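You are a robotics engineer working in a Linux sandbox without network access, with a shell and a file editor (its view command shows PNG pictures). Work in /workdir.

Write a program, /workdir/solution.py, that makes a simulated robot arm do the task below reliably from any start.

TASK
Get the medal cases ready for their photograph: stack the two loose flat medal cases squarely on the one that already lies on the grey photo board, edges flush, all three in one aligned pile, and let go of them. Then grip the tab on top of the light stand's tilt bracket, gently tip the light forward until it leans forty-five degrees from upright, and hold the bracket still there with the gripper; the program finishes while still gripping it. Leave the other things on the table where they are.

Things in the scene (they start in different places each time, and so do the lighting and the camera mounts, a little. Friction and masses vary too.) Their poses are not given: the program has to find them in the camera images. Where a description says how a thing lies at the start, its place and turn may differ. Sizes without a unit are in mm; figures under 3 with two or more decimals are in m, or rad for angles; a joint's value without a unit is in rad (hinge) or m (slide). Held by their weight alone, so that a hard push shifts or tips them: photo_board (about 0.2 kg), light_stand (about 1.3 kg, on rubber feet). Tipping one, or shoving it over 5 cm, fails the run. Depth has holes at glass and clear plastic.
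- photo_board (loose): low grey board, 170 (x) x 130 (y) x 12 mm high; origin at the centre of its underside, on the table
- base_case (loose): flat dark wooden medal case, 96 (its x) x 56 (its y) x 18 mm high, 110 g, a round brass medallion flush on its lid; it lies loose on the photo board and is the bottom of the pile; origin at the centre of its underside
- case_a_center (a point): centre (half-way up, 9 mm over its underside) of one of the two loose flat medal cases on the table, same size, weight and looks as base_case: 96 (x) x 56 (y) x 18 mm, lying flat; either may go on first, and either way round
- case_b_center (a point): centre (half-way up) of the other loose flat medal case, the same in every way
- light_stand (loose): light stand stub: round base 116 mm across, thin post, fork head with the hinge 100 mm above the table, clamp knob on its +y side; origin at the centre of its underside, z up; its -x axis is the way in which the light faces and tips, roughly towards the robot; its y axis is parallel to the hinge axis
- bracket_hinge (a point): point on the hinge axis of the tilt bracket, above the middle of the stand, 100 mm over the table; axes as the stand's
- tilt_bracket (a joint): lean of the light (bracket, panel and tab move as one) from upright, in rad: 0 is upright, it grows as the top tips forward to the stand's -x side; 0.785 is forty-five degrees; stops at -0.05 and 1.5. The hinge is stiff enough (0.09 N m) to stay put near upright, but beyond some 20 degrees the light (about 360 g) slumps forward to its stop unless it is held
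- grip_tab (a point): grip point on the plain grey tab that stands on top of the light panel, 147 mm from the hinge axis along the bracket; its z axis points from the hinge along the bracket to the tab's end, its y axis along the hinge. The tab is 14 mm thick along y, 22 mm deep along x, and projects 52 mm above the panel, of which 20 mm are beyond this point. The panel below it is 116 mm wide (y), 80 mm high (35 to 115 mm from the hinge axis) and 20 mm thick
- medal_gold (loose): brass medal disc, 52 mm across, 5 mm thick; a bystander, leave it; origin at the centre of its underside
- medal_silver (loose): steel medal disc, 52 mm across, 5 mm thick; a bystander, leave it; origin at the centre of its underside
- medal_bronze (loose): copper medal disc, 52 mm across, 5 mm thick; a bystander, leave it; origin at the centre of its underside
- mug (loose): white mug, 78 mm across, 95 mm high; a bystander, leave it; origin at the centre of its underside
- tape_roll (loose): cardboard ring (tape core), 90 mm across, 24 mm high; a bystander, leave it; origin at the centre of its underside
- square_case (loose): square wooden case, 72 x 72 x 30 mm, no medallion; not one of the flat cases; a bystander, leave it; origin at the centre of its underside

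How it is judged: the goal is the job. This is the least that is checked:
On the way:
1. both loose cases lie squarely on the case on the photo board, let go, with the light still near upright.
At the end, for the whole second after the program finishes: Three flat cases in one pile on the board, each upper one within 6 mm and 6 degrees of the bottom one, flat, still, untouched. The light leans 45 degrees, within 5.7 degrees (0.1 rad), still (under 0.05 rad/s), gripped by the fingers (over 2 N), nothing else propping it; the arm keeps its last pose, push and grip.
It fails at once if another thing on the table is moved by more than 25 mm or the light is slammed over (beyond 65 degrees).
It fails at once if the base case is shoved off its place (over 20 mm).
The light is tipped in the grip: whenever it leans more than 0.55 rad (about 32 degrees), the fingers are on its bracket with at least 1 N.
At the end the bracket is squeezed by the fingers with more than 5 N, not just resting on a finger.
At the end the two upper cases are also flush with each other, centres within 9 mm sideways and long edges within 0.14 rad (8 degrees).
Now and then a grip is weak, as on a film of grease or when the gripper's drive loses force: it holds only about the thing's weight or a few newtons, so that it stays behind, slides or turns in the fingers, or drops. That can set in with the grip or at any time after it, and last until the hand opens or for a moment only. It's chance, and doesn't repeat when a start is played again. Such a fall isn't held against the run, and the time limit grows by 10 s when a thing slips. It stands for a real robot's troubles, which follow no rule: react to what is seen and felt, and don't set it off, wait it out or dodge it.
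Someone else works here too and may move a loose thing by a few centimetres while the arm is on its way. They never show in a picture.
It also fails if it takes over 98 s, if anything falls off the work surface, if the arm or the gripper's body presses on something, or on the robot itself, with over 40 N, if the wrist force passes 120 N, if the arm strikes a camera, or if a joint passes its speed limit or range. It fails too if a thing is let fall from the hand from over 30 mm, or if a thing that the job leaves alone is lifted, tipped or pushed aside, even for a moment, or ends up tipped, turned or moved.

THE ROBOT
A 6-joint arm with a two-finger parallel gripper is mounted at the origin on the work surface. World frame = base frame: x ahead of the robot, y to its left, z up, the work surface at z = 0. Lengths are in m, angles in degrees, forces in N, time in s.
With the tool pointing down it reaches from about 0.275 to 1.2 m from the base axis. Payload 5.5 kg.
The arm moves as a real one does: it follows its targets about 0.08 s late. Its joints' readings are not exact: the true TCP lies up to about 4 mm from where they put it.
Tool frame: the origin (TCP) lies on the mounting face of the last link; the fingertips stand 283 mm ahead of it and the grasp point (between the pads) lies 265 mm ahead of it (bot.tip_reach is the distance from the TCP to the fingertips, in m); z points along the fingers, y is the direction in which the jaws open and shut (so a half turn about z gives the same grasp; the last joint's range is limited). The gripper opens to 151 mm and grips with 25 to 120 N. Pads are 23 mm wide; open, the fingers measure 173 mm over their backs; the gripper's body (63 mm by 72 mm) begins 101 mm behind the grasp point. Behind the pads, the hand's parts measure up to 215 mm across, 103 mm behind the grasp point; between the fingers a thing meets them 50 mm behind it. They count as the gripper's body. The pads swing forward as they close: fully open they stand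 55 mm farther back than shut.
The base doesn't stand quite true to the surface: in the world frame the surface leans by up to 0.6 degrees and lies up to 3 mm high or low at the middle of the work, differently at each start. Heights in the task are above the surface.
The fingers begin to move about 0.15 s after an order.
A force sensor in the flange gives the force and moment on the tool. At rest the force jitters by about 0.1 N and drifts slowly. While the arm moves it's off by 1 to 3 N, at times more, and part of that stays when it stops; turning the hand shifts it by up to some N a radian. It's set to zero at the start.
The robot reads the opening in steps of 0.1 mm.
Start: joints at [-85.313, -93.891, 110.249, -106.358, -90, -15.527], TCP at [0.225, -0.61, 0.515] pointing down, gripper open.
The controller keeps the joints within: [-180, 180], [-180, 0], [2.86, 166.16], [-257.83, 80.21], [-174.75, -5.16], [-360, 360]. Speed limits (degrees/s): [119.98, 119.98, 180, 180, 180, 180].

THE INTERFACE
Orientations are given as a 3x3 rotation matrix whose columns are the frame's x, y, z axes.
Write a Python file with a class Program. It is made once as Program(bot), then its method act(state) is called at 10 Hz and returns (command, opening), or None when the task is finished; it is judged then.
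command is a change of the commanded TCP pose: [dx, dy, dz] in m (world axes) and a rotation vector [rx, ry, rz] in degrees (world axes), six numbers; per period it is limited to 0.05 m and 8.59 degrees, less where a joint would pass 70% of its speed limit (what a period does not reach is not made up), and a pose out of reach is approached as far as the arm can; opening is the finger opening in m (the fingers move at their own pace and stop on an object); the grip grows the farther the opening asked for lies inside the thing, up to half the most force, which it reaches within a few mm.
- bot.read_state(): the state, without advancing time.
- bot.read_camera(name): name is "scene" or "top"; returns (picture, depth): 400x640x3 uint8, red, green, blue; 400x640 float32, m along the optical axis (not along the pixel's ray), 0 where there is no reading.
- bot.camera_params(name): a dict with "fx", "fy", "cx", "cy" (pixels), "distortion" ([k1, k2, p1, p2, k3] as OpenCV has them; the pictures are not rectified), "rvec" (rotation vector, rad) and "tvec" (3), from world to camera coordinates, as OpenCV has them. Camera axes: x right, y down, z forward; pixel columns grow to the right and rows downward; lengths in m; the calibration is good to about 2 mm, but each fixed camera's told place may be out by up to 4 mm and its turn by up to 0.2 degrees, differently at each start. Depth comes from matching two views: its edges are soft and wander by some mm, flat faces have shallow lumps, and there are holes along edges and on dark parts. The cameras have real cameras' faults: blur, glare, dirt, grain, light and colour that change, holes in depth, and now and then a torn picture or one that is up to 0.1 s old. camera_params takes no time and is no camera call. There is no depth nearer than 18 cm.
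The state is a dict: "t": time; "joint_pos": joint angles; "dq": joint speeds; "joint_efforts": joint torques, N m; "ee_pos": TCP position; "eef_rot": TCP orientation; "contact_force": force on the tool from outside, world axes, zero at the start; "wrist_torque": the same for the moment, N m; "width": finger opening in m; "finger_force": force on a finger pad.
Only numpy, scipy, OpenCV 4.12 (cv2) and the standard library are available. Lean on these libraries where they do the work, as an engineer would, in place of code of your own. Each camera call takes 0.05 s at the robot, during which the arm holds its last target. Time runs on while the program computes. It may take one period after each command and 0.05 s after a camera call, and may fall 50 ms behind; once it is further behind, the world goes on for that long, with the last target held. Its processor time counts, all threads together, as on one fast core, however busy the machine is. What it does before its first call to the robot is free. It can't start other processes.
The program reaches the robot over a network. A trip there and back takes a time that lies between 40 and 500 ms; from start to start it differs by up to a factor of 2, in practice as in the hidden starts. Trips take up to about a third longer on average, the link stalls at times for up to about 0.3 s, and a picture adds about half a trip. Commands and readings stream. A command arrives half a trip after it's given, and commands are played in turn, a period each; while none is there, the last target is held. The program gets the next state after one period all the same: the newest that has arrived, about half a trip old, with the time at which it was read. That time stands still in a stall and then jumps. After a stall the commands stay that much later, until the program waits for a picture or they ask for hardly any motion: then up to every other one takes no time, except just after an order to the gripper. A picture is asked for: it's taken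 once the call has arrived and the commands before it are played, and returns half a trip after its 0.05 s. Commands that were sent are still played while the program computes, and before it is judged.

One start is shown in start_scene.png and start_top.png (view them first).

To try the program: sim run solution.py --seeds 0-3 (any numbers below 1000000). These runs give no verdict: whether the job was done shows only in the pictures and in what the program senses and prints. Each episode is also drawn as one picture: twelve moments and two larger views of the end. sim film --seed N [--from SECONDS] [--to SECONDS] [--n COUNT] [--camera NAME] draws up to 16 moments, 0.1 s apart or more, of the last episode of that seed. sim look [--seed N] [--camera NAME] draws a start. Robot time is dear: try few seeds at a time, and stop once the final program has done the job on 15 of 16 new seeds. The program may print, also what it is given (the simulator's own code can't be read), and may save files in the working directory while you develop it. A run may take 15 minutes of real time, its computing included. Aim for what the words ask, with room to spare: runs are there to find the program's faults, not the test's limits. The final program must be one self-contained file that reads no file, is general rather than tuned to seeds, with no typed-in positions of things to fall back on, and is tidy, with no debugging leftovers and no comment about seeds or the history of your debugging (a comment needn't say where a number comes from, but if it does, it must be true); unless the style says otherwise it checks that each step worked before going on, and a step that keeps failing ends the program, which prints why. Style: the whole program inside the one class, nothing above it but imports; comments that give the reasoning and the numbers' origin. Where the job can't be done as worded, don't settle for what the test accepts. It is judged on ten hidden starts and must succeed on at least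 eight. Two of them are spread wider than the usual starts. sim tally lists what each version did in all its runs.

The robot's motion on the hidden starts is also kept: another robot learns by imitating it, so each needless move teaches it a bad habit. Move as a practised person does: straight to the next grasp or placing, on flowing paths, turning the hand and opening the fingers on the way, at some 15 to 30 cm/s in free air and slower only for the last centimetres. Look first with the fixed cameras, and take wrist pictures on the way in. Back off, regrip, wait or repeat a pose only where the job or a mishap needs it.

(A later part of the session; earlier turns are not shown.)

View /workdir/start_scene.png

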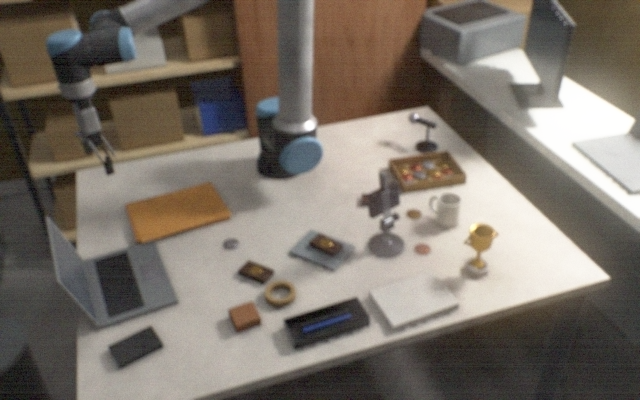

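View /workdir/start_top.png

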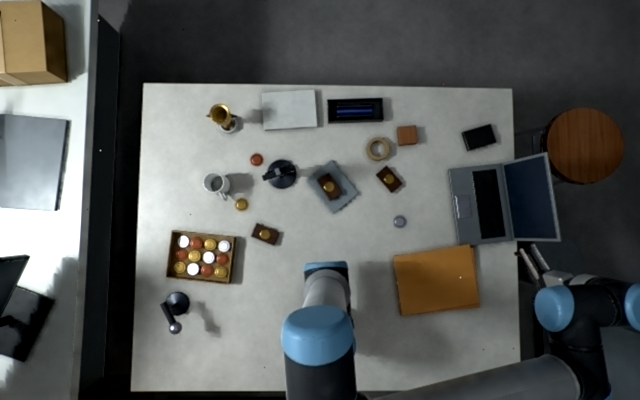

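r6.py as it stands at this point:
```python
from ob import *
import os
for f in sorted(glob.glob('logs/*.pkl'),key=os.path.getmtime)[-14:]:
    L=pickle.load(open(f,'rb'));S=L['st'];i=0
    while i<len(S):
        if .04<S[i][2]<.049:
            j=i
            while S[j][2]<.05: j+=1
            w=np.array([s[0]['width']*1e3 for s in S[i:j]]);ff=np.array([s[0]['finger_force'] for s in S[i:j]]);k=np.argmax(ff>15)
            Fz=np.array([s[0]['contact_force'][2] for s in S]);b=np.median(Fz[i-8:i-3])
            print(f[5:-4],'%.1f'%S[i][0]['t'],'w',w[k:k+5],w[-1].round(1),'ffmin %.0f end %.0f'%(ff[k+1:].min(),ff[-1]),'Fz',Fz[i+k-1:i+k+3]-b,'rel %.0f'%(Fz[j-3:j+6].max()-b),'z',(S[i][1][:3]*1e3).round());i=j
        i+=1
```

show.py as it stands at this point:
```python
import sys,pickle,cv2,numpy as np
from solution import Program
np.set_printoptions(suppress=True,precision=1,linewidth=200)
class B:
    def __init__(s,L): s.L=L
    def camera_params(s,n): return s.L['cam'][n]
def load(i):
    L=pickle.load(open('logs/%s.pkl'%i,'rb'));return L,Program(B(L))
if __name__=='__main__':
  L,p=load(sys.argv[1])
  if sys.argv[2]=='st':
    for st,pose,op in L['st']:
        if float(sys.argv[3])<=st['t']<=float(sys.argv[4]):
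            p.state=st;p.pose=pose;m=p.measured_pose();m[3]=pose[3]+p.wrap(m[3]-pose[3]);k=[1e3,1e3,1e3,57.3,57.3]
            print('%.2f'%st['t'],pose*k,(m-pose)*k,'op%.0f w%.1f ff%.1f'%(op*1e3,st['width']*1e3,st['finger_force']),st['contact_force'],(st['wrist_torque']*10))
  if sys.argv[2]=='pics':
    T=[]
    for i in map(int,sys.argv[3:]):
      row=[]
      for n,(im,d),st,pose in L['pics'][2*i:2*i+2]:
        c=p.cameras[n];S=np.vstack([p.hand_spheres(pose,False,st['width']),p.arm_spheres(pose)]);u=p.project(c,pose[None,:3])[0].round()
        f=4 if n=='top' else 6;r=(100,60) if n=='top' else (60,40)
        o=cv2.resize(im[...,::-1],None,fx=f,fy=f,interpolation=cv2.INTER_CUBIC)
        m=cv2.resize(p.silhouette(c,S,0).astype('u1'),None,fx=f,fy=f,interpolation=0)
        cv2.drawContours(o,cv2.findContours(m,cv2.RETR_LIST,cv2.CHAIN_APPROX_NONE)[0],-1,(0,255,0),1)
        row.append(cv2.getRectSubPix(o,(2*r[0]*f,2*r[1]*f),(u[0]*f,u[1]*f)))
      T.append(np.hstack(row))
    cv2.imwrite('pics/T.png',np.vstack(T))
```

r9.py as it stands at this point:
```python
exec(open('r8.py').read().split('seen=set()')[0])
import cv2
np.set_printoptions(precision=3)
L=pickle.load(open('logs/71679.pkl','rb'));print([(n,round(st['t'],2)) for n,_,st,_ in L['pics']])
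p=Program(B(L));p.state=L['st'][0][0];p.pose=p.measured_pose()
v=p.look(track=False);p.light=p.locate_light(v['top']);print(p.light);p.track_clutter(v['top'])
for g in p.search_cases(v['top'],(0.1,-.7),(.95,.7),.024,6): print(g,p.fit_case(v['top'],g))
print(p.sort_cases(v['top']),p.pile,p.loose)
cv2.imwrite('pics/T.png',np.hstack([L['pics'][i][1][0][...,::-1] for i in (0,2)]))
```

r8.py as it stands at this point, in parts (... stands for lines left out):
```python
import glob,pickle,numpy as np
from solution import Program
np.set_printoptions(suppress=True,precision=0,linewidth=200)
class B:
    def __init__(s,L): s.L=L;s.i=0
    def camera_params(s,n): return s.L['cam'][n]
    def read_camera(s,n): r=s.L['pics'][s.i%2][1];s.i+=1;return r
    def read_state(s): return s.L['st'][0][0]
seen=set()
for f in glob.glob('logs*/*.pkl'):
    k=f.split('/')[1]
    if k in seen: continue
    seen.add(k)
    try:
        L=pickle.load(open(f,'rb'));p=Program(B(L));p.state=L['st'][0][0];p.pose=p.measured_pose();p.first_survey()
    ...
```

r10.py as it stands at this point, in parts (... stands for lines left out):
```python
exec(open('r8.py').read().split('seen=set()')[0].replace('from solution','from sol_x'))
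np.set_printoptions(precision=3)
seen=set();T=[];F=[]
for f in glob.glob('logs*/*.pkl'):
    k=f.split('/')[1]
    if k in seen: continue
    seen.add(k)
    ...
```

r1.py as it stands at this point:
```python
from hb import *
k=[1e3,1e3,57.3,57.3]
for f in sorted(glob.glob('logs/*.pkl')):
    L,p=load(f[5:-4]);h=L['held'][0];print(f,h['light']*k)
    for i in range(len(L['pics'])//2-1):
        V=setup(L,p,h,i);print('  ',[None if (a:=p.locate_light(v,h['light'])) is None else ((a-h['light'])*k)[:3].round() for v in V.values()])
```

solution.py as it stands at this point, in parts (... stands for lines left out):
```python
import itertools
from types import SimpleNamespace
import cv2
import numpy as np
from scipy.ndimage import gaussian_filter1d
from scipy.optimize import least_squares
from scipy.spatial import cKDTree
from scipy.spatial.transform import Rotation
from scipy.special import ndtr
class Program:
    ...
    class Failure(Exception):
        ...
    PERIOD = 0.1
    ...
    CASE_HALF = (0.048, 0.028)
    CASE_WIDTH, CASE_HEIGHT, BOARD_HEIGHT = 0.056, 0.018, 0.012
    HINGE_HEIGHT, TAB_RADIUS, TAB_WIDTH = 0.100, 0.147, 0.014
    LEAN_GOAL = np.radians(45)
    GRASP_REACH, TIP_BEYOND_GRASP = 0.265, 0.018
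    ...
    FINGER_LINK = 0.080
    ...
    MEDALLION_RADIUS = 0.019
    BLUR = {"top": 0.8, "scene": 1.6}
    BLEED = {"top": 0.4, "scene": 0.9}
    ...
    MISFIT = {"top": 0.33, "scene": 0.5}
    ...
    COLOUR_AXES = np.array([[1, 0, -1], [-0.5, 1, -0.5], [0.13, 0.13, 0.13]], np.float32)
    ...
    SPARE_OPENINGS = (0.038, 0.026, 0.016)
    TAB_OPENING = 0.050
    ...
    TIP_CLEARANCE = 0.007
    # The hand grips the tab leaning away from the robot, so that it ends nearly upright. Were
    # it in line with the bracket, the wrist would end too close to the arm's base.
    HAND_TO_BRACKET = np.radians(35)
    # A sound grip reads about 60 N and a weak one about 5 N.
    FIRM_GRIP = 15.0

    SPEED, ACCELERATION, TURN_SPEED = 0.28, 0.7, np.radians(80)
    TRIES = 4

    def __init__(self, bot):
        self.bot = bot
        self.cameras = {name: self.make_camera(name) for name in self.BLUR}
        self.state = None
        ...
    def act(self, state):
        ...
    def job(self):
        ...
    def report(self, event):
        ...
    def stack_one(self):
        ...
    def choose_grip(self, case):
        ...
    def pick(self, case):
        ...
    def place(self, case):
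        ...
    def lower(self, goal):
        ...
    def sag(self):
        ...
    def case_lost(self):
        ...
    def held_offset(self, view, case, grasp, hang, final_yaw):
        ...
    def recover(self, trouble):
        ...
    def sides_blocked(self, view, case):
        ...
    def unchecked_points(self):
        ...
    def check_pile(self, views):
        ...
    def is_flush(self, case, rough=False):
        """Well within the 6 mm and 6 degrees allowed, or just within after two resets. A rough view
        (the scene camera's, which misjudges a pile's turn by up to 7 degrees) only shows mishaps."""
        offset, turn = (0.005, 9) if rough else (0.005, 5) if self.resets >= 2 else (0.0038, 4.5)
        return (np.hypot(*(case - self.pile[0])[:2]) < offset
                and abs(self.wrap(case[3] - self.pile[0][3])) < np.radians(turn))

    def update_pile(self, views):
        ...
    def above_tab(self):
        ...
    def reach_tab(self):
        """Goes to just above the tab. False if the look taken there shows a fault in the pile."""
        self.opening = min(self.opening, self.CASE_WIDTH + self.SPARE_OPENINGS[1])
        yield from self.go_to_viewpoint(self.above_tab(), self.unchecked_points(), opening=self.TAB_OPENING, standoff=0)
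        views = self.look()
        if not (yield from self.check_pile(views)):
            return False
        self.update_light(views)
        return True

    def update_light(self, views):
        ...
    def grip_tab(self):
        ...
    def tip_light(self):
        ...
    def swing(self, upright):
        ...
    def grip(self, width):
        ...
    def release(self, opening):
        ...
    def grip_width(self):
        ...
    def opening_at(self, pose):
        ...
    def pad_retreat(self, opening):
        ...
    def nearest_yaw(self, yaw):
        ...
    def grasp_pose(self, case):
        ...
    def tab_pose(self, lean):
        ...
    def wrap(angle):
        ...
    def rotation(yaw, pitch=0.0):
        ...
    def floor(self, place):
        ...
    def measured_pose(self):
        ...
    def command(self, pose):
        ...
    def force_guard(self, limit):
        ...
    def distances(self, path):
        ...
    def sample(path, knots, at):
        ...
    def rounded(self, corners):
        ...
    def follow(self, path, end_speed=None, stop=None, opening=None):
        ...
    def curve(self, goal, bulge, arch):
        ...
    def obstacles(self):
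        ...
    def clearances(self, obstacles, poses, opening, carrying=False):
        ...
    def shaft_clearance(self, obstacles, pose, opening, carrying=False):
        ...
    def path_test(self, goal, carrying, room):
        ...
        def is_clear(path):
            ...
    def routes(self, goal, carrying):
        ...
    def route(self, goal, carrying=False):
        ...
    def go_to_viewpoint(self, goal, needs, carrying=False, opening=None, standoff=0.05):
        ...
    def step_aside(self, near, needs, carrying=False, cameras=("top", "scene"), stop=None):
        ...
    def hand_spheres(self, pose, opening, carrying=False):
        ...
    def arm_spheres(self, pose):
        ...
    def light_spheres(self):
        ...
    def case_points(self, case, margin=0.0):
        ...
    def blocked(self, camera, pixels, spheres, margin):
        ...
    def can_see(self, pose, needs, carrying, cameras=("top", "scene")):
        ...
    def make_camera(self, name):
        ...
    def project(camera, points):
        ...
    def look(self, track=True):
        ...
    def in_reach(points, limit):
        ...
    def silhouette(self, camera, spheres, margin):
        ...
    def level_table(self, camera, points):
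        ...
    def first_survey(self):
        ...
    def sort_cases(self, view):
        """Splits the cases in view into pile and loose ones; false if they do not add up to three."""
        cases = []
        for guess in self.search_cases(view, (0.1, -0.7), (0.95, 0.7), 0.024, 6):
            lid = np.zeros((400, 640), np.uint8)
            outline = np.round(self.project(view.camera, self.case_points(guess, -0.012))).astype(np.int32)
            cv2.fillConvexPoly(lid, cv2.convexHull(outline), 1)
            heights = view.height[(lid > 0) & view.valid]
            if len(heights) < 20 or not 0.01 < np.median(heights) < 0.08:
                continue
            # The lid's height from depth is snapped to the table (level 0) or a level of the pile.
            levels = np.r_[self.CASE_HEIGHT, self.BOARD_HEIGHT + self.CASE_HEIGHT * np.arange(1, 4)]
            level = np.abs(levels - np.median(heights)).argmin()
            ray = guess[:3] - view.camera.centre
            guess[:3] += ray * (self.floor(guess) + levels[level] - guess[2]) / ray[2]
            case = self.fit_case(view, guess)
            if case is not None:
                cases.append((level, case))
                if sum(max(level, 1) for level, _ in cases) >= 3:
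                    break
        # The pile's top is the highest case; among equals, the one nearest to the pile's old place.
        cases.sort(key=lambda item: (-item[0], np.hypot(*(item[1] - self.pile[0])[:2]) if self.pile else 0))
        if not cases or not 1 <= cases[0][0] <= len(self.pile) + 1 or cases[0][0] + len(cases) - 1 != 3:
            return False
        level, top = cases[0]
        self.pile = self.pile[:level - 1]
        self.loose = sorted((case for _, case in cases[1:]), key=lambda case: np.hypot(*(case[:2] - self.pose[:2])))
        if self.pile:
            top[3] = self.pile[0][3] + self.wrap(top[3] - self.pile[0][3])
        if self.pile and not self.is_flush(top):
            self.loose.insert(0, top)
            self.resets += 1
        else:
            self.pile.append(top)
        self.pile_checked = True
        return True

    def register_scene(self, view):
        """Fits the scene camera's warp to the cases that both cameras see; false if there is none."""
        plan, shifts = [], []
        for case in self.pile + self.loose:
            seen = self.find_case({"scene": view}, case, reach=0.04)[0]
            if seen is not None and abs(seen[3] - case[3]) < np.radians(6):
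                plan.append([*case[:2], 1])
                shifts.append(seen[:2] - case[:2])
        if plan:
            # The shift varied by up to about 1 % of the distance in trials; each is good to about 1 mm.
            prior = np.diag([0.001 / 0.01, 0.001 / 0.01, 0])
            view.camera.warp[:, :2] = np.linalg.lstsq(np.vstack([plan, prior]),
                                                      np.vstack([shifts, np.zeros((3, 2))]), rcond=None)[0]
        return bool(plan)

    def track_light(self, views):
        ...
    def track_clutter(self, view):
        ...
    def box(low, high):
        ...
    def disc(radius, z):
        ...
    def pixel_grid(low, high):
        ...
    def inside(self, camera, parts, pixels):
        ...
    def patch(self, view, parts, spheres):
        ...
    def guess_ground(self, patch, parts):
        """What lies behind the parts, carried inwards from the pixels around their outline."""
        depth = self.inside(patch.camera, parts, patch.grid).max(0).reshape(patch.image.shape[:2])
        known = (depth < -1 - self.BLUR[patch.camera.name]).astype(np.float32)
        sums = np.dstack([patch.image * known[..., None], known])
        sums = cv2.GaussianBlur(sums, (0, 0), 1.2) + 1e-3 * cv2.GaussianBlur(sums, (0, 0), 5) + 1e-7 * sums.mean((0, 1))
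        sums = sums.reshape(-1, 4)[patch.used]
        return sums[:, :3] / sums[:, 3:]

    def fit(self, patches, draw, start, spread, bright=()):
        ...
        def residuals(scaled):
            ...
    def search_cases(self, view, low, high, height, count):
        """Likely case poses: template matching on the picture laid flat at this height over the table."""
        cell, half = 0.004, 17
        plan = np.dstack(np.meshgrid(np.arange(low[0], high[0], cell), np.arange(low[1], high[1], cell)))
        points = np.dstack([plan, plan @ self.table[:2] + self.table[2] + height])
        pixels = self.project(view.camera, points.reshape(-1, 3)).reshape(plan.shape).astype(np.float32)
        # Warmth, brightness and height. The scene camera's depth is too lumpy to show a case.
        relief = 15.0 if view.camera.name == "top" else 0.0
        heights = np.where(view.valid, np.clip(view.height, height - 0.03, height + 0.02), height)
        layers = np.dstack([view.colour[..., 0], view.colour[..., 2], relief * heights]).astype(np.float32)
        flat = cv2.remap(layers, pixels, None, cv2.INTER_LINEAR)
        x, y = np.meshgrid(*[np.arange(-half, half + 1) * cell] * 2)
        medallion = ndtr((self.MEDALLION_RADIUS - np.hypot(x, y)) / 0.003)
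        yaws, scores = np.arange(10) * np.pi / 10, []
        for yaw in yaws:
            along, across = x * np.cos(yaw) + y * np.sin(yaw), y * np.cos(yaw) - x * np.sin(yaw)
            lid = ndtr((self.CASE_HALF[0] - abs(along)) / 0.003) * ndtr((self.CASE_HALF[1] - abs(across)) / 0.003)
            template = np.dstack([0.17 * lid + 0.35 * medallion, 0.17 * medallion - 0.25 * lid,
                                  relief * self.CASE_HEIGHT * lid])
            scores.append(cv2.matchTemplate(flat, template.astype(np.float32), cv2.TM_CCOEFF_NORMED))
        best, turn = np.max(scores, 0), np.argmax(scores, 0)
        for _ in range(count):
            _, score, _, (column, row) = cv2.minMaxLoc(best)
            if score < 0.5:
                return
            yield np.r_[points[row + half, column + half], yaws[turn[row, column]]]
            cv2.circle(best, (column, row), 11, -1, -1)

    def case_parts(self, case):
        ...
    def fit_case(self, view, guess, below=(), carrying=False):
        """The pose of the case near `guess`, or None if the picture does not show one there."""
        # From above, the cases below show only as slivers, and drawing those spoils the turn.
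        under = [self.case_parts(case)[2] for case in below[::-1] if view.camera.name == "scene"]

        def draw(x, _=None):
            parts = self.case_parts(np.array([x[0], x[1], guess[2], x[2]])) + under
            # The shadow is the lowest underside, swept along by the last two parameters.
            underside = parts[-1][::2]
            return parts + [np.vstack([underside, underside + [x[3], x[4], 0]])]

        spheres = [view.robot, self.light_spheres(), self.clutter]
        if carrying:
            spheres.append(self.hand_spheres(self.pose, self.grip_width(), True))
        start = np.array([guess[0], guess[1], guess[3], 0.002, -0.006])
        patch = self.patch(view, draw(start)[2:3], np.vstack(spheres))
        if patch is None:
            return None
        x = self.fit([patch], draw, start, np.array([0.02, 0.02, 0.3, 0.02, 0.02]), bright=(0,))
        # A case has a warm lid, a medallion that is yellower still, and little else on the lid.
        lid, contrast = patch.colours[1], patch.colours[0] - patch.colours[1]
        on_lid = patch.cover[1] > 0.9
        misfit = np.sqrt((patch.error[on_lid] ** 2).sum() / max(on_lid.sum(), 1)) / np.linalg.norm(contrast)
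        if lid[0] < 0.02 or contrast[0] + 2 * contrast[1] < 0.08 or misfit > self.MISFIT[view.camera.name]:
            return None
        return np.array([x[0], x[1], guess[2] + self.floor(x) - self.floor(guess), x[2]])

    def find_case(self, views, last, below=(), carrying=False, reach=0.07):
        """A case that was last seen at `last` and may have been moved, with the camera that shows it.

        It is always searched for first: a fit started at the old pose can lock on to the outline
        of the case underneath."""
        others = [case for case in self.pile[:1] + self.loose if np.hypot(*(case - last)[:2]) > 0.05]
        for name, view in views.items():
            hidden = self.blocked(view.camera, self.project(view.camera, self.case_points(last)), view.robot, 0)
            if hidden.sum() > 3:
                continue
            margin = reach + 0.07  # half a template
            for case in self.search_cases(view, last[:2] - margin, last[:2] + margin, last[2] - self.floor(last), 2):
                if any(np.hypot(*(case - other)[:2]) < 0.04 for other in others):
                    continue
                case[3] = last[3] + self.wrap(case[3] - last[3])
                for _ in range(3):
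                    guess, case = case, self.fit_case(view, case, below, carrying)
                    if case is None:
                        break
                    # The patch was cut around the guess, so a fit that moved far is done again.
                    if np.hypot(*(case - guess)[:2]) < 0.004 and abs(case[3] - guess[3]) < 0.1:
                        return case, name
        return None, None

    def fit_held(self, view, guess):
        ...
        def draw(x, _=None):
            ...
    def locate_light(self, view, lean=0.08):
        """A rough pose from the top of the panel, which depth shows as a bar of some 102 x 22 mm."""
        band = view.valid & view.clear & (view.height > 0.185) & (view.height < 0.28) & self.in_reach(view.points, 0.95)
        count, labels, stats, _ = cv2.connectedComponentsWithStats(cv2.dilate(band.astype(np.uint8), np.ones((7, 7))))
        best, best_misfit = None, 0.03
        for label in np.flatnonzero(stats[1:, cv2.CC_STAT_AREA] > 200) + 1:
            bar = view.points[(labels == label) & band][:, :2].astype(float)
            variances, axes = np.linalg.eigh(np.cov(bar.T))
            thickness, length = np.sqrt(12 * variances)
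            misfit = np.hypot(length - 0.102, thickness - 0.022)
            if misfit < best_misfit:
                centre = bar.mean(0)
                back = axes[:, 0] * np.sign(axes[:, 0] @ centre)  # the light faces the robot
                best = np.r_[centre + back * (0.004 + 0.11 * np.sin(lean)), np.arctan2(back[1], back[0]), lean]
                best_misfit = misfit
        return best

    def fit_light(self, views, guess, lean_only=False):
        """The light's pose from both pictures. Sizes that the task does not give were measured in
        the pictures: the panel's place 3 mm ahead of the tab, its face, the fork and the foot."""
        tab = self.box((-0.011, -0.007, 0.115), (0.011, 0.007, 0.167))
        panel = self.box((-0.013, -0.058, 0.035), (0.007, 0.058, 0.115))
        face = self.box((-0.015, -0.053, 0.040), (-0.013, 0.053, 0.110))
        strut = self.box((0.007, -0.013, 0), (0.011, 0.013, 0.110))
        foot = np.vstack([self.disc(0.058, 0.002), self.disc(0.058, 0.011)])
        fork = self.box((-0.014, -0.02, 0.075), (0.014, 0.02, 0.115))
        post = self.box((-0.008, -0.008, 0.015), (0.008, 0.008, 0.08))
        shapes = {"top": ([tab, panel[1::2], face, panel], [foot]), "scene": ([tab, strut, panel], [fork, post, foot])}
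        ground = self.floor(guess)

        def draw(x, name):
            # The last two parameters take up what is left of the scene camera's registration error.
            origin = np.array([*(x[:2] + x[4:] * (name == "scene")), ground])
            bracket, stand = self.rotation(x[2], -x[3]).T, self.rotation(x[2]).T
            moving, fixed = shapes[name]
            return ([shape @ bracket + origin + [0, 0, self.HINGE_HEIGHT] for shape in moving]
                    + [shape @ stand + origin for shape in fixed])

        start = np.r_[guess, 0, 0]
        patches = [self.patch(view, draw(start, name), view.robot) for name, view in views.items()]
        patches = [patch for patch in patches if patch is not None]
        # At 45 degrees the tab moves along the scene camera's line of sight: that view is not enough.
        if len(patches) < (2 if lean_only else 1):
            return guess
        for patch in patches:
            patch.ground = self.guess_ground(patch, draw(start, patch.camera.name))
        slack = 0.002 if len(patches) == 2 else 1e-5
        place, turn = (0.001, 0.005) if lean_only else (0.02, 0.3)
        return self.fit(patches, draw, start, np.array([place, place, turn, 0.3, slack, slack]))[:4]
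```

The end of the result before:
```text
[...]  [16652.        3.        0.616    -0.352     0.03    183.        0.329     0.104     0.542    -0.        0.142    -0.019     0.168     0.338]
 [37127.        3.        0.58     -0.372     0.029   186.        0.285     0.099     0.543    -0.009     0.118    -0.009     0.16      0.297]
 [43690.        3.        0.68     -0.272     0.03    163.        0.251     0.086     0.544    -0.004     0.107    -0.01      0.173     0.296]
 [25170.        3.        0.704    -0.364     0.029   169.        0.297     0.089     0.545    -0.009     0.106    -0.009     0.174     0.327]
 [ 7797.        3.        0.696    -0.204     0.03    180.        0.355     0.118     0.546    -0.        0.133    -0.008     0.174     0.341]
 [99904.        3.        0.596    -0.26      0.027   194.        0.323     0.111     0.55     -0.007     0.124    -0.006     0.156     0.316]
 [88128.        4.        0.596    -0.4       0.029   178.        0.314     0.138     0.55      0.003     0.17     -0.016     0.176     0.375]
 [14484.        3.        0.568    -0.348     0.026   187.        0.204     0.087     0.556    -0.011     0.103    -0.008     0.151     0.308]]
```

```bash
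cd /workdir && cat >> r10.py <<'E'
print('bright');TT=T[T[:,4]>.01];print(len(TT));print(TT[np.argsort(-TT[:,12])[:8]]);print(TT[np.argsort(-TT[:,8])[:5]]);print('F low');print(F[(F[:,4]>.01)&(F[:,4]<.025)])
L=pickle.load(open('logs/71679.pkl','rb'))
for i in (0,2,4,6,8):
    b=B(L);b.read_camera=lambda n:L['pics'][i+(n=='scene')][1];p2=Program(b);p2.state=L['st'][0][0];p2.pose=L['pics'][i][3];p2.MISFIT={'top':9,'scene':9}
    v=p2.look(track=False);p2.light=np.array([.622,.045,.513,.08]);g=np.array([.36,.288,.018,.942]);g[2]+=p2.floor(g);p2.q=None
    print(p2.fit_case(v['top'],g),np.array(p2.q or 0))
E
python r10.py | sed -n '/bright/,$p'
```

```text
bright
107
[[34385.        2.        0.448     0.36      0.019   189.        0.077     0.418     0.122     0.192     0.351     0.033     0.23      0.448]
 [11323.        1.        0.448     0.224     0.018   194.        0.087     0.432     0.106     0.162     0.358     0.037     0.215     0.503]
 [71679.        1.        0.42     -0.176     0.028   181.        0.127     0.359     0.141     0.104     0.219     0.07      0.189     0.286]
 [85682.        0.        0.436     0.344     0.017   185.        0.248     0.51      0.139     0.19      0.343     0.084     0.14      0.448]
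 [48913.        1.        0.536     0.256     0.018   182.        0.224     0.424     0.134     0.136     0.293     0.066     0.14      0.437]
 [40727.        1.        0.416     0.112     0.017   186.        0.159     0.523     0.134     0.186     0.299     0.112     0.137     0.395]
 [34166.        2.        0.536    -0.064     0.029   177.        0.115     0.376     0.106     0.122     0.327     0.024     0.128     0.205]
 [85136.        2.        0.456    -0.144     0.03    184.        0.136     0.517     0.106     0.186     0.412     0.053     0.127     0.263]]
[[37127.        1.        0.552    -0.244     0.018   186.        0.164     0.326     0.205     0.093     0.197     0.064     0.031     0.317]
 [25064.        0.        0.584    -0.372     0.019   173.        0.152     0.389     0.191     0.111     0.224     0.083     0.05      0.331]
 [ 7797.        2.        0.496     0.292     0.017   186.        0.231     0.486     0.185     0.233     0.332     0.077     0.05      0.39 ]
 [24264.        1.        0.44      0.144     0.017   187.        0.198     0.36      0.18      0.109     0.231     0.065     0.099     0.415]
 [99615.        0.        0.516    -0.228     0.02    177.        0.161     0.337     0.177     0.133     0.19      0.073     0.084     0.346]]
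F low
[[71679.        3.        0.36      0.288     0.018   180.        0.077     0.089     0.525     0.039     0.037     0.026     0.336     0.389]
 [71679.        4.        0.732    -0.6       0.019   173.       -0.013    -0.001     2.492     0.002     0.001    -0.001     0.141     0.299]
 [15005.        5.        0.732    -0.596     0.017   166.        0.004     0.002     3.757     0.002     0.001     0.        0.013     0.161]]
[0.359 0.287 0.017 0.89 ] [0.077 0.088 0.528 0.04  0.037 0.025 0.335 0.39 ]
[0.36  0.291 0.017 0.836] [0.084 0.226 0.211 0.067 0.116 0.055 0.301 0.395]
[0.359 0.289 0.018 0.833] [0.079 0.154 0.315 0.053 0.071 0.042 0.319 0.392]
[0.36  0.293 0.017 0.852] [0.074 0.275 0.195 0.079 0.172 0.051 0.257 0.391]
[0.36  0.291 0.017 0.859] [0.102 0.254 0.196 0.078 0.161 0.046 0.312 0.419]
```

```bash
cd /workdir && cat > e3.py <<'E'
exec(open('ed.py').read())
B('''            lid = np.zeros((400, 640), np.uint8)
            outline''','''            # The lid's height from depth is snapped''','''            height = self.lid_height(view, guess)
            if not 0.01 < height < 0.08:
                continue
''')
R("np.abs(levels - np.median(heights)).argmin()","np.abs(levels - height).argmin()")
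R('''    def register_scene(self''','''    def lid_height(self, view, case):
        """The height that depth gives for the middle of a lid; zero if it has only holes there."""
        lid = np.zeros((400, 640), np.uint8)
        outline = np.round(self.project(view.camera, self.case_points(case, -0.012))).astype(np.int32)
        cv2.fillConvexPoly(lid, cv2.convexHull(outline), 1)
        heights = view.height[(lid > 0) & view.valid]
        return np.median(heights) if len(heights) >= 20 else 0.0

    def register_scene(self''')
B('''        if lid[0] < 0.02 or contrast[0]''','''    def find_case''','''        has_medallion = contrast[0] + 2 * contrast[1] > 0.08 and misfit < self.MISFIT[view.camera.name]
        case = np.array([x[0], x[1], guess[2] + self.floor(x) - self.floor(guess), x[2]])
        # Glare can make the dark lid nearly as bright as the table (0.39) and hide the medallion.
        # Then the lid's height has to tell a loose case from the square one and the medals.
        washed_out = (view.camera.name == "top" and lid[2] > 0.25
                      and abs(self.lid_height(view, case) - self.CASE_HEIGHT) < 0.005)
        return case if lid[0] > 0.02 and (has_medallion or washed_out) else None

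''')
W()
E
python e3.py; python r8.py | grep -c side;  python r8.py | grep -e ERR -e 71679; cat solution.py dbg_tail.py > dbg.py; python - <<'E'
import ast,re
s=open('/workdir/solution.py').read()
print(len(s.splitlines()),[ (i+1,len(l)) for i,l in enumerate(s.splitlines()) if len(l)>118])
for n in set(re.findall(r'def (\w+)',s))|set(re.findall(r'\b[A-Z_]{4,}\b',s))|set(re.findall(r'self\.(\w+)',s)):
    if len(re.findall(r'\b'+n+r'\b',s))<2: print('once',n)
E
python -m pyflakes solution.py 2>&1 | head
```

```text
36
71679.pkl | [291. 296. 269.]  side 185 | [59. 63. 33.]  side 113 | [189. 198. 216.]  side 999
1165 [(340, 120), (965, 120), (1119, 120), (1144, 119)]
once __init__
once TM_CCOEFF_NORMED
once MORPH_OPEN
once INTER_LINEAR
once CC_STAT_AREA
```

```bash
cd /workdir && python - <<'E'
exec(open('ed.py').read())
R('''    SPEED, ACCELERATION, TURN_SPEED = 0.28''','''    # A practised person's pace in free air: up to about 30 cm/s, reached in 0.4 s.
    SPEED, ACCELERATION, TURN_SPEED = 0.28''')
R('''        yield from self.go_to_viewpoint(self.above_tab(), self.unchecked_points(), opening=self.TAB_OPENING, standoff=0)''','''        yield from self.go_to_viewpoint(self.above_tab(), self.unchecked_points(),
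                                        opening=self.TAB_OPENING, standoff=0)''')
R('''        sums = cv2.GaussianBlur(sums, (0, 0), 1.2) + 1e-3 * cv2.GaussianBlur(sums, (0, 0), 5) + 1e-7 * sums.mean((0, 1))''','''        near, far = (cv2.GaussianBlur(sums, (0, 0), sigma) for sigma in (1.2, 5))
        sums = near + 1e-3 * far + 1e-7 * sums.mean((0, 1))''')
R('''        band = view.valid & view.clear & (view.height > 0.185) & (view.height < 0.28) & self.in_reach(view.points, 0.95)''','''        band = view.valid & view.clear & (view.height > 0.185) & (view.height < 0.28)
        band &= self.in_reach(view.points, 0.95)''')
R('''        shapes = {"top": ([tab, panel[1::2], face, panel], [foot]), "scene": ([tab, strut, panel], [fork, post, foot])}''','''        shapes = {"top": ([tab, panel[1::2], face, panel], [foot]),
                  "scene": ([tab, strut, panel], [fork, post, foot])}''')
W()
E
for n in 16 18 19 20 21; do sim look --seed $n --camera top; done; ls -t pics | head -6
```

```text
picture: /workdir/pics/look_3.png
picture: /workdir/pics/look_4.png
picture: /workdir/pics/look_5.png
picture: /workdir/pics/look_6.png
picture: /workdir/pics/look_7.png
look_7.png
look_6.png
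look_5.png
look_4.png
look_3.png
T.png
```

```bash
cd /workdir && python - <<'E'
import cv2,pickle,numpy as np
a=pickle.load(open('logs/89585.pkl','rb'))['pics'][0][1][0][...,::-1].astype(float)
for n,i in zip((16,18,19,20,21),range(3,8)):
    b=cv2.resize(cv2.imread('pics/look_%d.png'%i),(640,400));print(n,np.corrcoef(a.ravel(),b.ravel())[0,1])
E
```

```text
16 0.6218304713205649
18 0.6366531795685231
19 0.9994413571785775
20 0.783662651120041
21 0.8152962486935652
```

```bash
cd /workdir && cat solution.py dbg_tail.py > dbg.py; sim run dbg.py --seeds 19 | grep -v drawn; sim run dbg.py --seeds 14 | grep -v drawn;  sim run dbg.py --seeds 26 | grep -v drawn; python r6.py | tail -8; ls -t pics | head -3
```

```text
seed 19: ran (28.57 s, 1.63 s of it while the program computed)
  peaks (forces smoothed over 0.04 s; joint_speed as a share of its limit): {'wrist_N': 17.79, 'joint_speed': 0.44}
  printed:
    11.0 s: the case is not where it was; looking again
    LOG | 89585 | vp68 | vp105 | held [11.3  5.8] | vp183 | FLUSH [-1.1 -0.2] -2.3 | NOTFOUND | FLUSH [-0.7 -0.2] -2.1 | vp95 | held [-1.7  1. ] | vp0 | FLUSH(scene) [1.2 0.3] 0.4 | lean -
    end 26.7 bias [-2.56 -7.27] ff 60 swing F [1.9 3.4 6.9] light [628.5 196.8  12.8  45. ]
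1 run
seed 14: ran (26.12 s, 1.47 s of it while the program computed)
  peaks (forces smoothed over 0.04 s; joint_speed as a share of its limit): {'wrist_N': 17.49, 'joint_speed': 0.39}
  printed:
    LOG | 18698 | vp54 | vp130 | held [-2.1  4.5] | vp149 | FLUSH [-2.6 -0.8] 0.8 | vp65 | held [-2.7  0.6] | vp0 | FLUSH [-2.5 -0.5] 1.7 | lean -
    end 24.3 bias [-1.26 -5.36] ff 60 swing F [3.8 5.6 6. ] light [649.7 176.4  25.   45. ]
1 run
seed 26: ran (33.52 s, 2.24 s of it while the program computed)
  peaks (forces smoothed over 0.04 s; joint_speed as a share of its limit): {'wrist_N': 17.23, 'joint_speed': 0.4}
  printed:
    18.2 s: the case is not flush; setting it again
    LOG | 71686 | vp81 | vp123 | held [-2.1  5.2] | vp149 | FLUSH [-2.3 -1.3] 0.3 | vp65 | held [1.3 1. ] | vp0 | FLUSH [-3.9 -1.1] 1.1 | vp83 | vp71 | held [1.4 1. ] | vp0 | FLUSH [-2.8 -1.3] 1.1 | lean -
    end 31.6 bias [ 0.61 -5.24] ff 60 swing F [4.5 3.4 9.3] light [672.5 153.6  22.3  45. ]
1 run
55620 10.8 w [53.2 53.1 53.  54.9 55. ] 60.0 ffmin 0 end 0 Fz [-0.5 18.8  8.9 -2.3] rel 0 z [449. 157.  19.]
55620 16.8 w [94.  94.  94.  92.5 75.7] 59.7 ffmin 0 end 0 Fz [-0.3  0.2 -0.7 -0.3] rel 0 z [418. -84.  31.]
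89585 4.9 w [53.3 53.3 53.2 53.2 53.2] 53.2 ffmin 63 end 63 Fz [-0.1  9.4  9.2 -2.2] rel -0 z [ 479. -218.   19.]
18698 4.7 w [53.2 53.2 53.2 53.2 53.2] 53.2 ffmin 63 end 63 Fz [ 6.7  8.8  8.6 -1.9] rel 1 z [ 599. -274.   21.]
18698 12.8 w [53.4 53.4 53.2 53.2 53.2] 53.2 ffmin 61 end 63 Fz [ 0.2 11.4 11.6 -2.4] rel 0 z [382. 174.  19.]
71686 4.7 w [54.8 53.3 53.2 53.2 53.2] 53.2 ffmin 62 end 63 Fz [-0.5 42.  10.3 -2.3] rel 0 z [ 506. -333.   19.]
71686 11.7 w [53.2 53.2 53.2 53.  53. ] 53.0 ffmin 62 end 63 Fz [ 4.9 11.3 11.  11.2] rel 0 z [422. 153.  19.]
71686 21.5 w [53.2 53.2 53.1 53.1 53.1] 53.1 ffmin 63 end 63 Fz [-1.   9.2  9.  -3.6] rel -1 z [ 564. -108.   67.]
film_60_26.png
film_59_14.png
film_58_19.png
```

```bash
cd /workdir && sed -i 's/p.hand_spheres(pose,False,st\[.width.\])/p.hand_spheres(pose,st["width"])/' show.py && python show.py 89585 pics 3 4
```

View /workdir/pics/T.png

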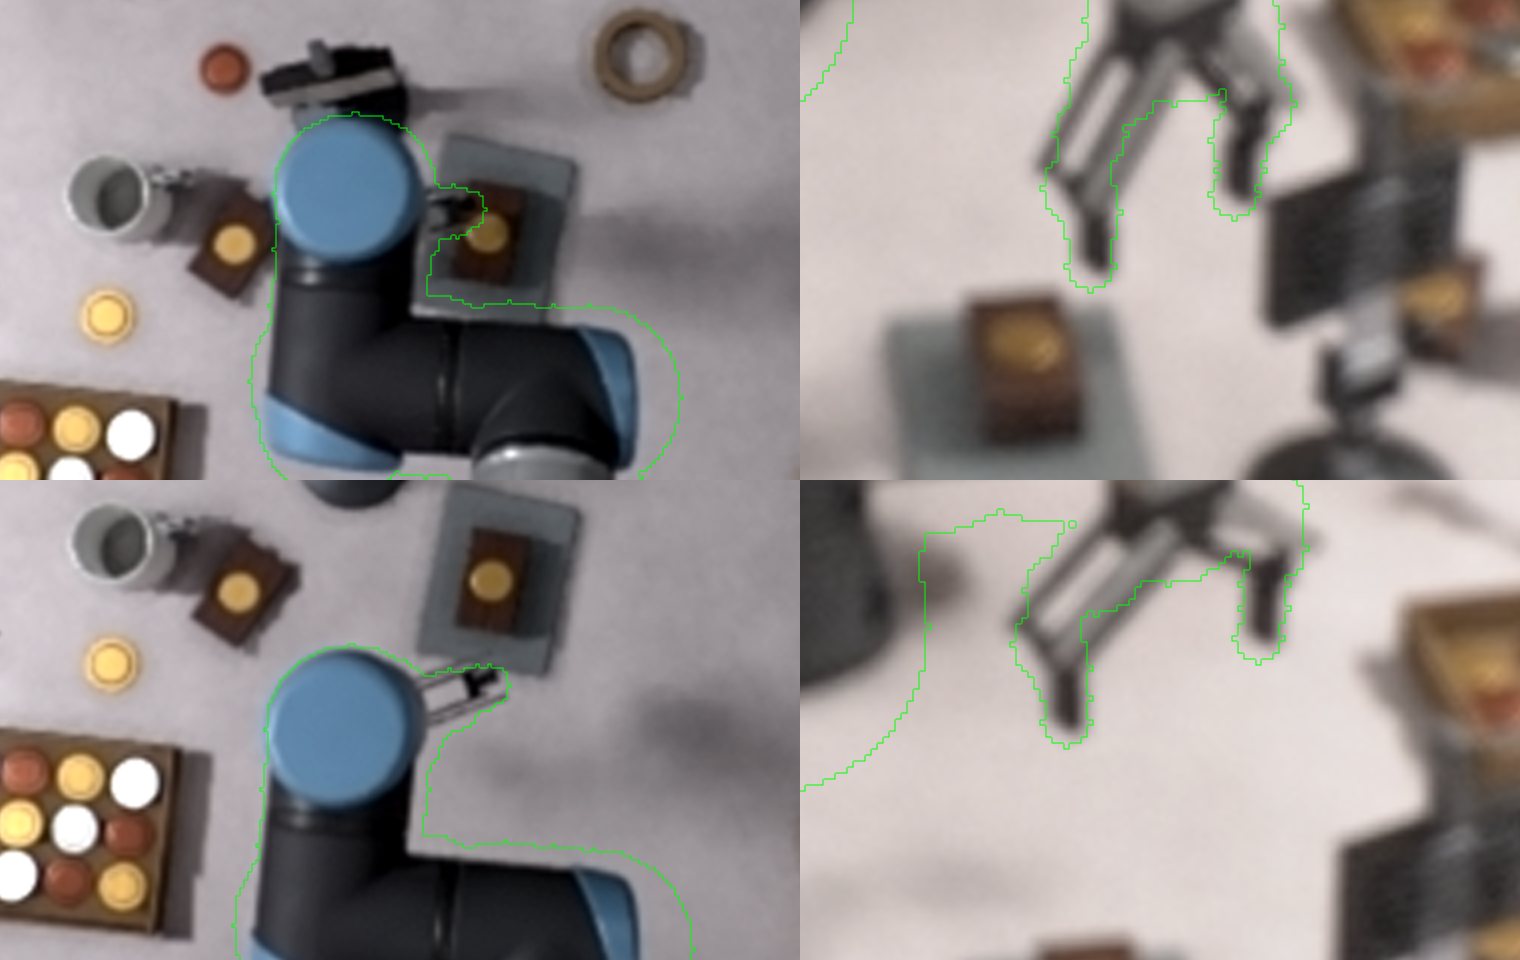

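```bash
cd /workdir && sed 's/^        has_medallion = /        print("  fit",view.camera.name,x,lid,contrast,misfit)\n&/; s/^            if score < 0.5:/            print("score",score,points[row+half,column+half])\n&/' solution.py > sol_x.py && cat > r11.py <<'E'
exec(open('r8.py').read().split('seen=set()')[0].replace('from solution','from sol_x'))
np.set_printoptions(precision=3)
L=pickle.load(open('logs/89585.pkl','rb'));b=B(L);p=Program(b);p.state=L['st'][0][0];p.pose=p.measured_pose();p.first_survey()
print('---');i=6;b.read_camera=lambda n:L['pics'][i+(n=='scene')][1];b.read_state=lambda:L['pics'][i][2];p.pose=L['pics'][i][3];p.bias=np.array([-.002,-.007])
v=p.look();print(p.loose[1]);print(p.find_case(v,p.loose[1]));print(p.fit_case(v['top'],p.loose[1]))
E
python r11.py | sed -n '/---/,$p'
```

```text
---
[0.489 0.309 0.02  2.57 ]
score 0.4413357079029083 [0.489 0.309 0.02 ]
score 0.5950176119804382 [0.501 0.309 0.02 ]
score 0.34614166617393494 [0.545 0.321 0.02 ]
(None, None)
  fit top [ 0.489  0.309  2.633  0.03  -0.012] [ 0.18  -0.033  0.114] [0.464 0.156 0.312] 0.11997637785170992
[0.489 0.309 0.02  2.633]
```

```bash
cd /workdir && python - <<'E'
exec(open('ed.py').read())
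R('''        flat = cv2.remap(layers, pixels, None, cv2.INTER_LINEAR)
''','''        flat = cv2.remap(layers, pixels, None, cv2.INTER_LINEAR)
        # The robot, dark and tall, would drown the match of a case beside it.
        clear = cv2.remap(view.clear.astype(np.uint8), pixels, None, cv2.INTER_NEAREST) > 0
        if clear.any():
            flat[~clear] = np.median(flat[clear][::7], axis=0)
''')
R("else (0.0038, 4.5)","else (0.0042, 4.5)")
W()
E
sed 's/^        has_medallion = /        print("  fit",view.camera.name,x,lid,contrast,misfit)\n&/; s/^            if score < 0.5:/            print("score",score,points[row+half,column+half])\n&/' solution.py > sol_x.py; python r11.py | sed -n '/---/,$p'; python r8.py | grep -c side
cat > r12.py <<'E'
import glob,pickle,numpy as np,sol_v2,solution
exec(open('r8.py').read().split('seen=set()')[0])
from collections import Counter
C=Counter()
for f in glob.glob('logs/*.pkl'):
    L=pickle.load(open(f,'rb'));res=[]
    for P in (sol_v2.Program,solution.Program):
        b=B(L);p=P(b);p.state=L['st'][0][0];p.pose=p.measured_pose();r=[]
        try: p.first_survey()
        except Exception: break
        for i in (2,4,6):
            b.read_camera=lambda n:L['pics'][i+(n=='scene')][1];b.read_state=lambda:L['pics'][i][2];p.pose=L['pics'][i][3]
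            v=p.look(track=False);c={2:p.loose[0],4:p.pile[0],6:p.loose[1]}[i]
            r+=[p.find_case({n:v[n]},c,carrying=i==4)[0] for n in v]
        res.append(r)
    if len(res)==2:
        for j,(a,c) in enumerate(zip(*res)):
            C[j,a is not None,c is not None]+=1
            if a is not None and c is not None and np.hypot(*(a-c)[:2])>.0015: print(f,j,(a-c)*1e3)
print(sorted(C.items()))
E
python r12.py
```

```text
---
[0.489 0.309 0.02  2.57 ]
score 0.6814478039741516 [0.489 0.313 0.02 ]
  fit top [ 0.489  0.309  2.595 -0.008 -0.01 ] [ 0.181 -0.033  0.117] [0.464 0.155 0.309] 0.11673290360623023
  fit top [ 0.489  0.309  2.609 -0.008 -0.01 ] [ 0.181 -0.033  0.114] [0.464 0.155 0.312] 0.11760076558119797
(array([0.489, 0.309, 0.02 , 2.609]), 'top')
  fit top [ 0.489  0.309  2.633  0.03  -0.012] [ 0.18  -0.033  0.114] [0.464 0.156 0.312] 0.11997637785170992
[0.489 0.309 0.02  2.633]
36
[((0, False, False), 21), ((1, True, True), 21), ((2, False, False), 5), ((2, False, True), 4), ((2, True, True), 12), ((3, False, False), 1), ((3, True, True), 20), ((4, False, False), 10), ((4, False, True), 1), ((4, True, True), 10), ((5, False, False), 5), ((5, True, True), 16)]
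```

```bash
cd /workdir && sed -i 's/^            C\[j,a is/            if j==2 and c is not None: print(a is None,((c-p.pile[0])*[1e3,1e3,1e3,57]).round(1).tolist())\n&/' r12.py && python r12.py
```

```text
False [0.5, -0.2, 0.0, -1.1]
True [0.4, 1.4, 0.0, 0.8]
False [0.2, -0.2, 0.0, 0.3]
False [1.1, 0.1, 0.0, -1.7]
False [0.2, 0.2, 0.0, 0.6]
True [0.0, 1.4, -0.0, 3.0]
False [0.1, 0.2, -0.0, 0.4]
True [-0.5, 0.4, -0.0, -0.4]
False [0.1, -0.1, 0.0, -0.6]
False [-0.1, -0.1, -0.0, 0.0]
False [0.1, 0.0, -0.0, -0.3]
False [-0.2, -0.0, 0.0, -0.4]
False [-0.0, 0.1, 0.0, 0.3]
True [-0.5, 0.4, 0.0, -1.4]
False [0.2, -0.1, -0.0, -0.1]
False [-0.2, -0.2, -0.0, 3.2]
[((0, False, False), 21), ((1, True, True), 21), ((2, False, False), 5), ((2, False, True), 4), ((2, True, True), 12), ((3, False, False), 1), ((3, True, True), 20), ((4, False, False), 10), ((4, False, True), 1), ((4, True, True), 10), ((5, False, False), 5), ((5, True, True), 16)]
```

```bash
cd /workdir && sim run solution.py --seeds 36-43 | grep -v drawn; ls -t pics | head -2
```

```text
seed 36: ran (23.67 s, 1.63 s of it while the program computed)
  peaks (forces smoothed over 0.04 s; joint_speed as a share of its limit): {'wrist_N': 15.03, 'joint_speed': 0.41}
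seed 37: ran (25.67 s, 1.59 s of it while the program computed)
  peaks (forces smoothed over 0.04 s; joint_speed as a share of its limit): {'wrist_N': 19.08, 'joint_speed': 0.46}
seed 38: ran (26.4 s, 1.77 s of it while the program computed)
  peaks (forces smoothed over 0.04 s; joint_speed as a share of its limit): {'wrist_N': 15.25, 'joint_speed': 0.41}; upsets: ['case_a was moved 34 mm at 9.9 s']
seed 39: ran (27.25 s, 1.85 s of it while the program computed)
  peaks (forces smoothed over 0.04 s; joint_speed as a share of its limit): {'wrist_N': 14.7, 'joint_speed': 0.31}
  printed:
    10.0 s: the case is not where it was; looking again
seed 40: ran (23.69 s, 1.6 s of it while the program computed)
  peaks (forces smoothed over 0.04 s; joint_speed as a share of its limit): {'wrist_N': 15.35, 'joint_speed': 0.41}
seed 41: ran (23.3 s, 1.65 s of it while the program computed)
  peaks (forces smoothed over 0.04 s; joint_speed as a share of its limit): {'wrist_N': 15.35, 'joint_speed': 0.35}; upsets: ['case_a was moved 15 mm at 7.5 s']
seed 42: ran (25.57 s, 1.67 s of it while the program computed)
  peaks (forces smoothed over 0.04 s; joint_speed as a share of its limit): {'wrist_N': 14.13, 'joint_speed': 0.39}
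seed 43: ran (24.79 s, 1.72 s of it while the program computed)
  peaks (forces smoothed over 0.04 s; joint_speed as a share of its limit): {'wrist_N': 15.76, 'joint_speed': 0.37}
8 run
film_68_43.png
film_68_42.png
```

```bash
cd /workdir && cat solution.py dbg_tail.py > dbg.py; sim run dbg.py --seeds 39 | grep -v drawn; id=$(ls -t logs | head -1 | cut -d. -f1); python show.py $id pics 3 4; sed "s/89585/$id/; s/p.bias=np.array(\[-.002,-.007\])/pass/" r11.py > r13.py; python r13.py | sed -n '/---/,$p'
```

View /workdir/pics/T.png

```text
seed 39: ran (28.7 s, 2.15 s of it while the program computed)
  peaks (forces smoothed over 0.04 s; joint_speed as a share of its limit): {'wrist_N': 14.77, 'joint_speed': 0.32}
  printed:
    10.0 s: the case is not where it was; looking again
    LOG | 14064 | vp55 | vp117 | held [-1.2  1.2] | vp181 | FLUSH [-3.3 -0.8] 0.1 | NOTFOUND | FLUSH [-2.2 -0.8] -0.1 | vp76 | held [-3.2 -0.7] | vp0 | FLUSH(scene) [ 1.1 -1.1] -0.8 | lean -
    end 27.0 bias [ 2.09 -2.02] ff 60 swing F [5.3 3.3 6.5] light [660.  200.7  17.7  45. ]
1 run
---
[0.512 0.248 0.02  1.196]
score 0.8144330382347107 [0.516 0.252 0.02 ]
  fit top [ 0.513  0.248  1.2    0.003 -0.021] [ 0.    -0.012  0.253] [0.246 0.008 0.122] 0.12171937080945704
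score 0.3213129937648773 [0.512 0.296 0.02 ]
score 0.37528491020202637 [0.508 0.228 0.02 ]
(None, None)
  fit top [ 0.513  0.248  1.142  0.    -0.049] [-0.    -0.012  0.252] [0.247 0.008 0.124] 0.12075901411454827
None
```

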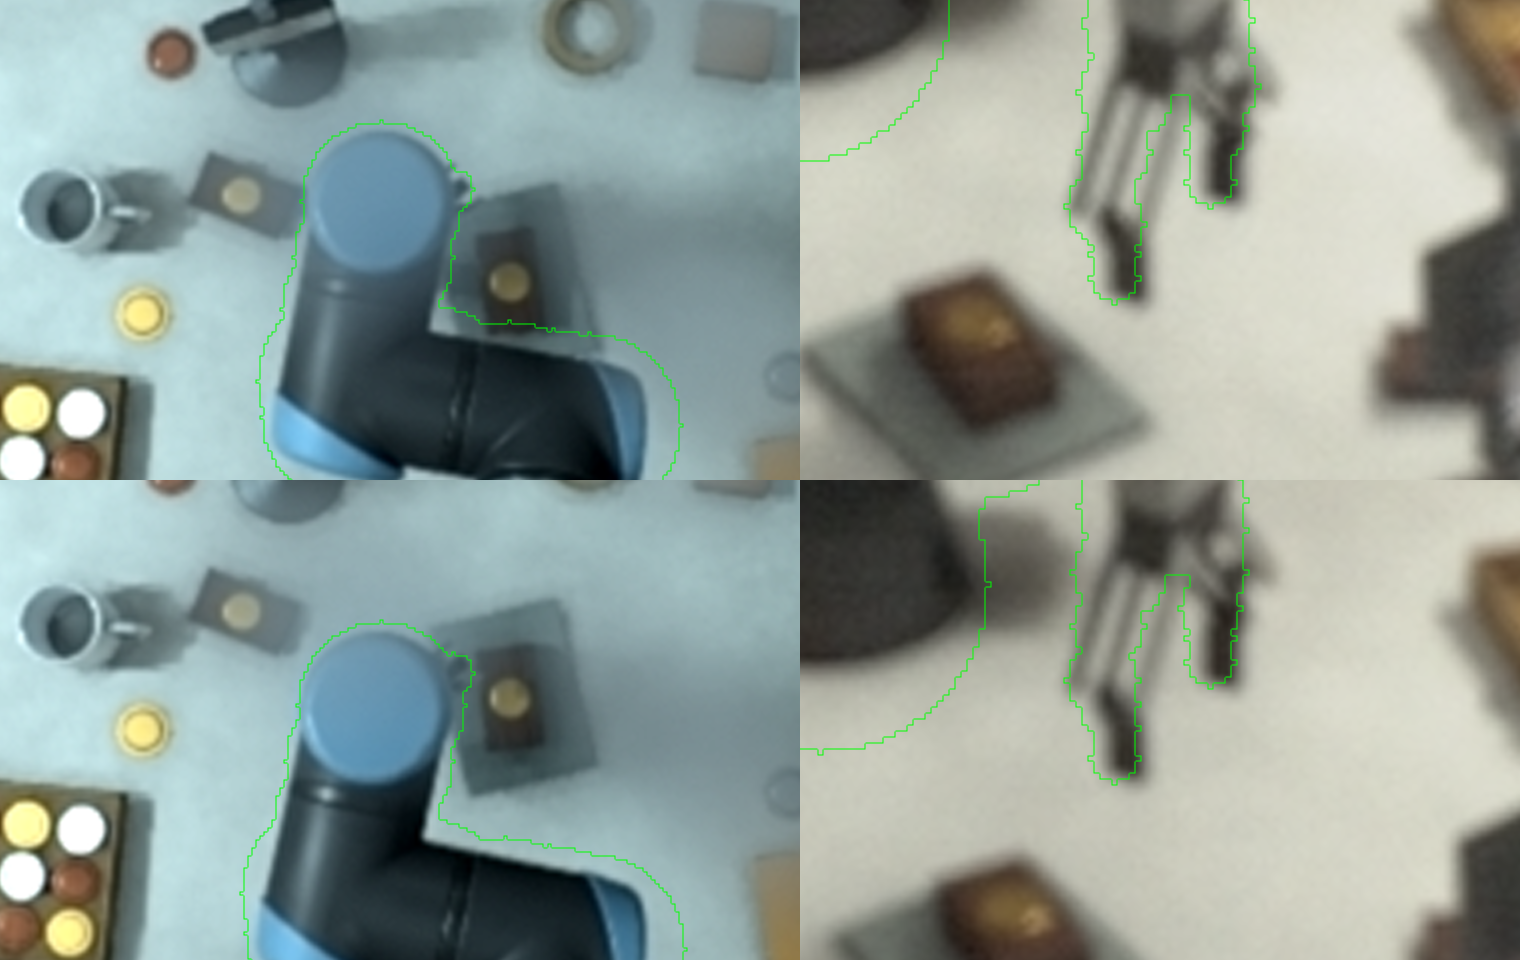

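```bash
cd /workdir && cp solution.py sol_v2.py && python - <<'E'
exec(open('ed.py').read())
B('''        # A case has a warm lid, a medallion''','''    def find_case''','''        case = np.array([x[0], x[1], guess[2] + self.floor(x) - self.floor(guess), x[2]])
        # A case has a medallion that is yellower than its lid, and little else on the lid.
        lid, ground, contrast = patch.colours[1], patch.colours[-3], patch.colours[0] - patch.colours[1]
        on_lid = patch.cover[1] > 0.9
        misfit = np.sqrt((patch.error[on_lid] ** 2).sum() / max(on_lid.sum(), 1)) / np.linalg.norm(contrast)
        yellowness = contrast[0] + 2 * contrast[1]
        has_medallion = yellowness > 0.08 and misfit < self.MISFIT[view.camera.name]
        # A medal on the table would pass for that, but for the dark lid or its 13 mm less of height.
        if view.camera.name == "scene":
            return case if has_medallion and lid[2] < 0.8 * ground[2] else None
        height = self.lid_height(view, case)
        # Glare can make the lid nearly as bright as the table (0.39) and the medallion faint.
        # Then only the height tells a loose case from the square one, which is 12 mm higher.
        washed_out = lid[2] > 0.25 and yellowness > 0.04 and height < self.CASE_HEIGHT + 0.006
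        return case if (has_medallion or washed_out) and height > case[2] - self.floor(case) - 0.009 else None

''')
W()
E
sed 's/^        # A medal on the table would/        Q.append((view.camera.name=="top",has_medallion,lid[2]\/ground[2],self.lid_height(view,case)-case[2]+self.floor(case),case[2],yellowness,misfit))\n&/; 1i Q=[]' solution.py > sol_x.py
sed 's/solution.Program/sol_x.Program/; s/sol_v2,solution/sol_v2,sol_x/; /if j==2/d' r12.py > r14.py; cat >> r14.py <<'E'
np.set_printoptions(precision=3)
Q=np.array(sol_x.Q,float);S=Q[(Q[:,0]==0)&(Q[:,1]==1)];T=Q[(Q[:,0]==1)&(Q[:,1]==1)]
print(len(S),S[np.argsort(-S[:,2])[:6]]);print(len(T),T[np.argsort(T[:,3])[:6]]);print(S[np.argsort(-S[:,6])[:4]]);print(Q[(Q[:,1]==0)])
E
python r14.py; python r8.py | grep -c side
```

```text
[((0, False, False), 22), ((0, True, True), 1), ((1, True, True), 23), ((2, False, False), 6), ((2, True, True), 17), ((3, False, False), 1), ((3, True, True), 22), ((4, False, False), 10), ((4, False, True), 1), ((4, True, True), 12), ((5, False, False), 6), ((5, True, False), 1), ((5, True, True), 16)]
254 [[ 0.     1.     0.817  0.     0.02   0.512  0.137]
 [ 0.     1.     0.758 -0.     0.031  0.496  0.05 ]
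 [ 0.     1.     0.748  0.     0.031  0.525  0.05 ]
 [ 0.     1.     0.745  0.     0.031  0.525  0.049]
 [ 0.     1.     0.735 -0.     0.02   0.521  0.126]
 [ 0.     1.     0.733 -0.     0.031  0.496  0.05 ]]
122 [[ 1.     1.     0.093 -0.005  0.016  0.376  0.145]
 [ 1.     1.     0.288 -0.004  0.017  0.597  0.116]
 [ 1.     1.     0.234 -0.003  0.015  0.421  0.111]
 [ 1.     1.     0.451 -0.003  0.032  0.413  0.152]
 [ 1.     1.     0.153 -0.003  0.017  0.331  0.177]
 [ 1.     1.     0.319 -0.003  0.018  0.497  0.127]]
[[ 0.     1.     0.555 -0.003  0.031  0.188  0.499]
 [ 0.     1.     0.522  0.004  0.02   0.124  0.49 ]
 [ 0.     1.     0.598 -0.003  0.031  0.189  0.476]
 [ 0.     1.     0.515  0.005  0.02   0.13   0.446]]
[[ 1.     0.     0.602 -0.001  0.031  0.185  0.34 ]
 [ 1.     0.     0.515 -0.003  0.019  0.266  0.458]
 [ 1.     0.     0.802 -0.005  0.031  0.099  0.955]
 [ 1.     0.     0.648 -0.001  0.032  0.062  0.543]
 [ 1.     0.     0.865  0.     0.017  0.088  0.532]
 [ 1.     0.     0.636 -0.008  0.03   0.147  0.647]
 [ 1.     0.     0.596 -0.004  0.031  0.194  0.635]
 [ 0.     0.     0.519  0.004  0.02   0.12   0.525]]
37
```

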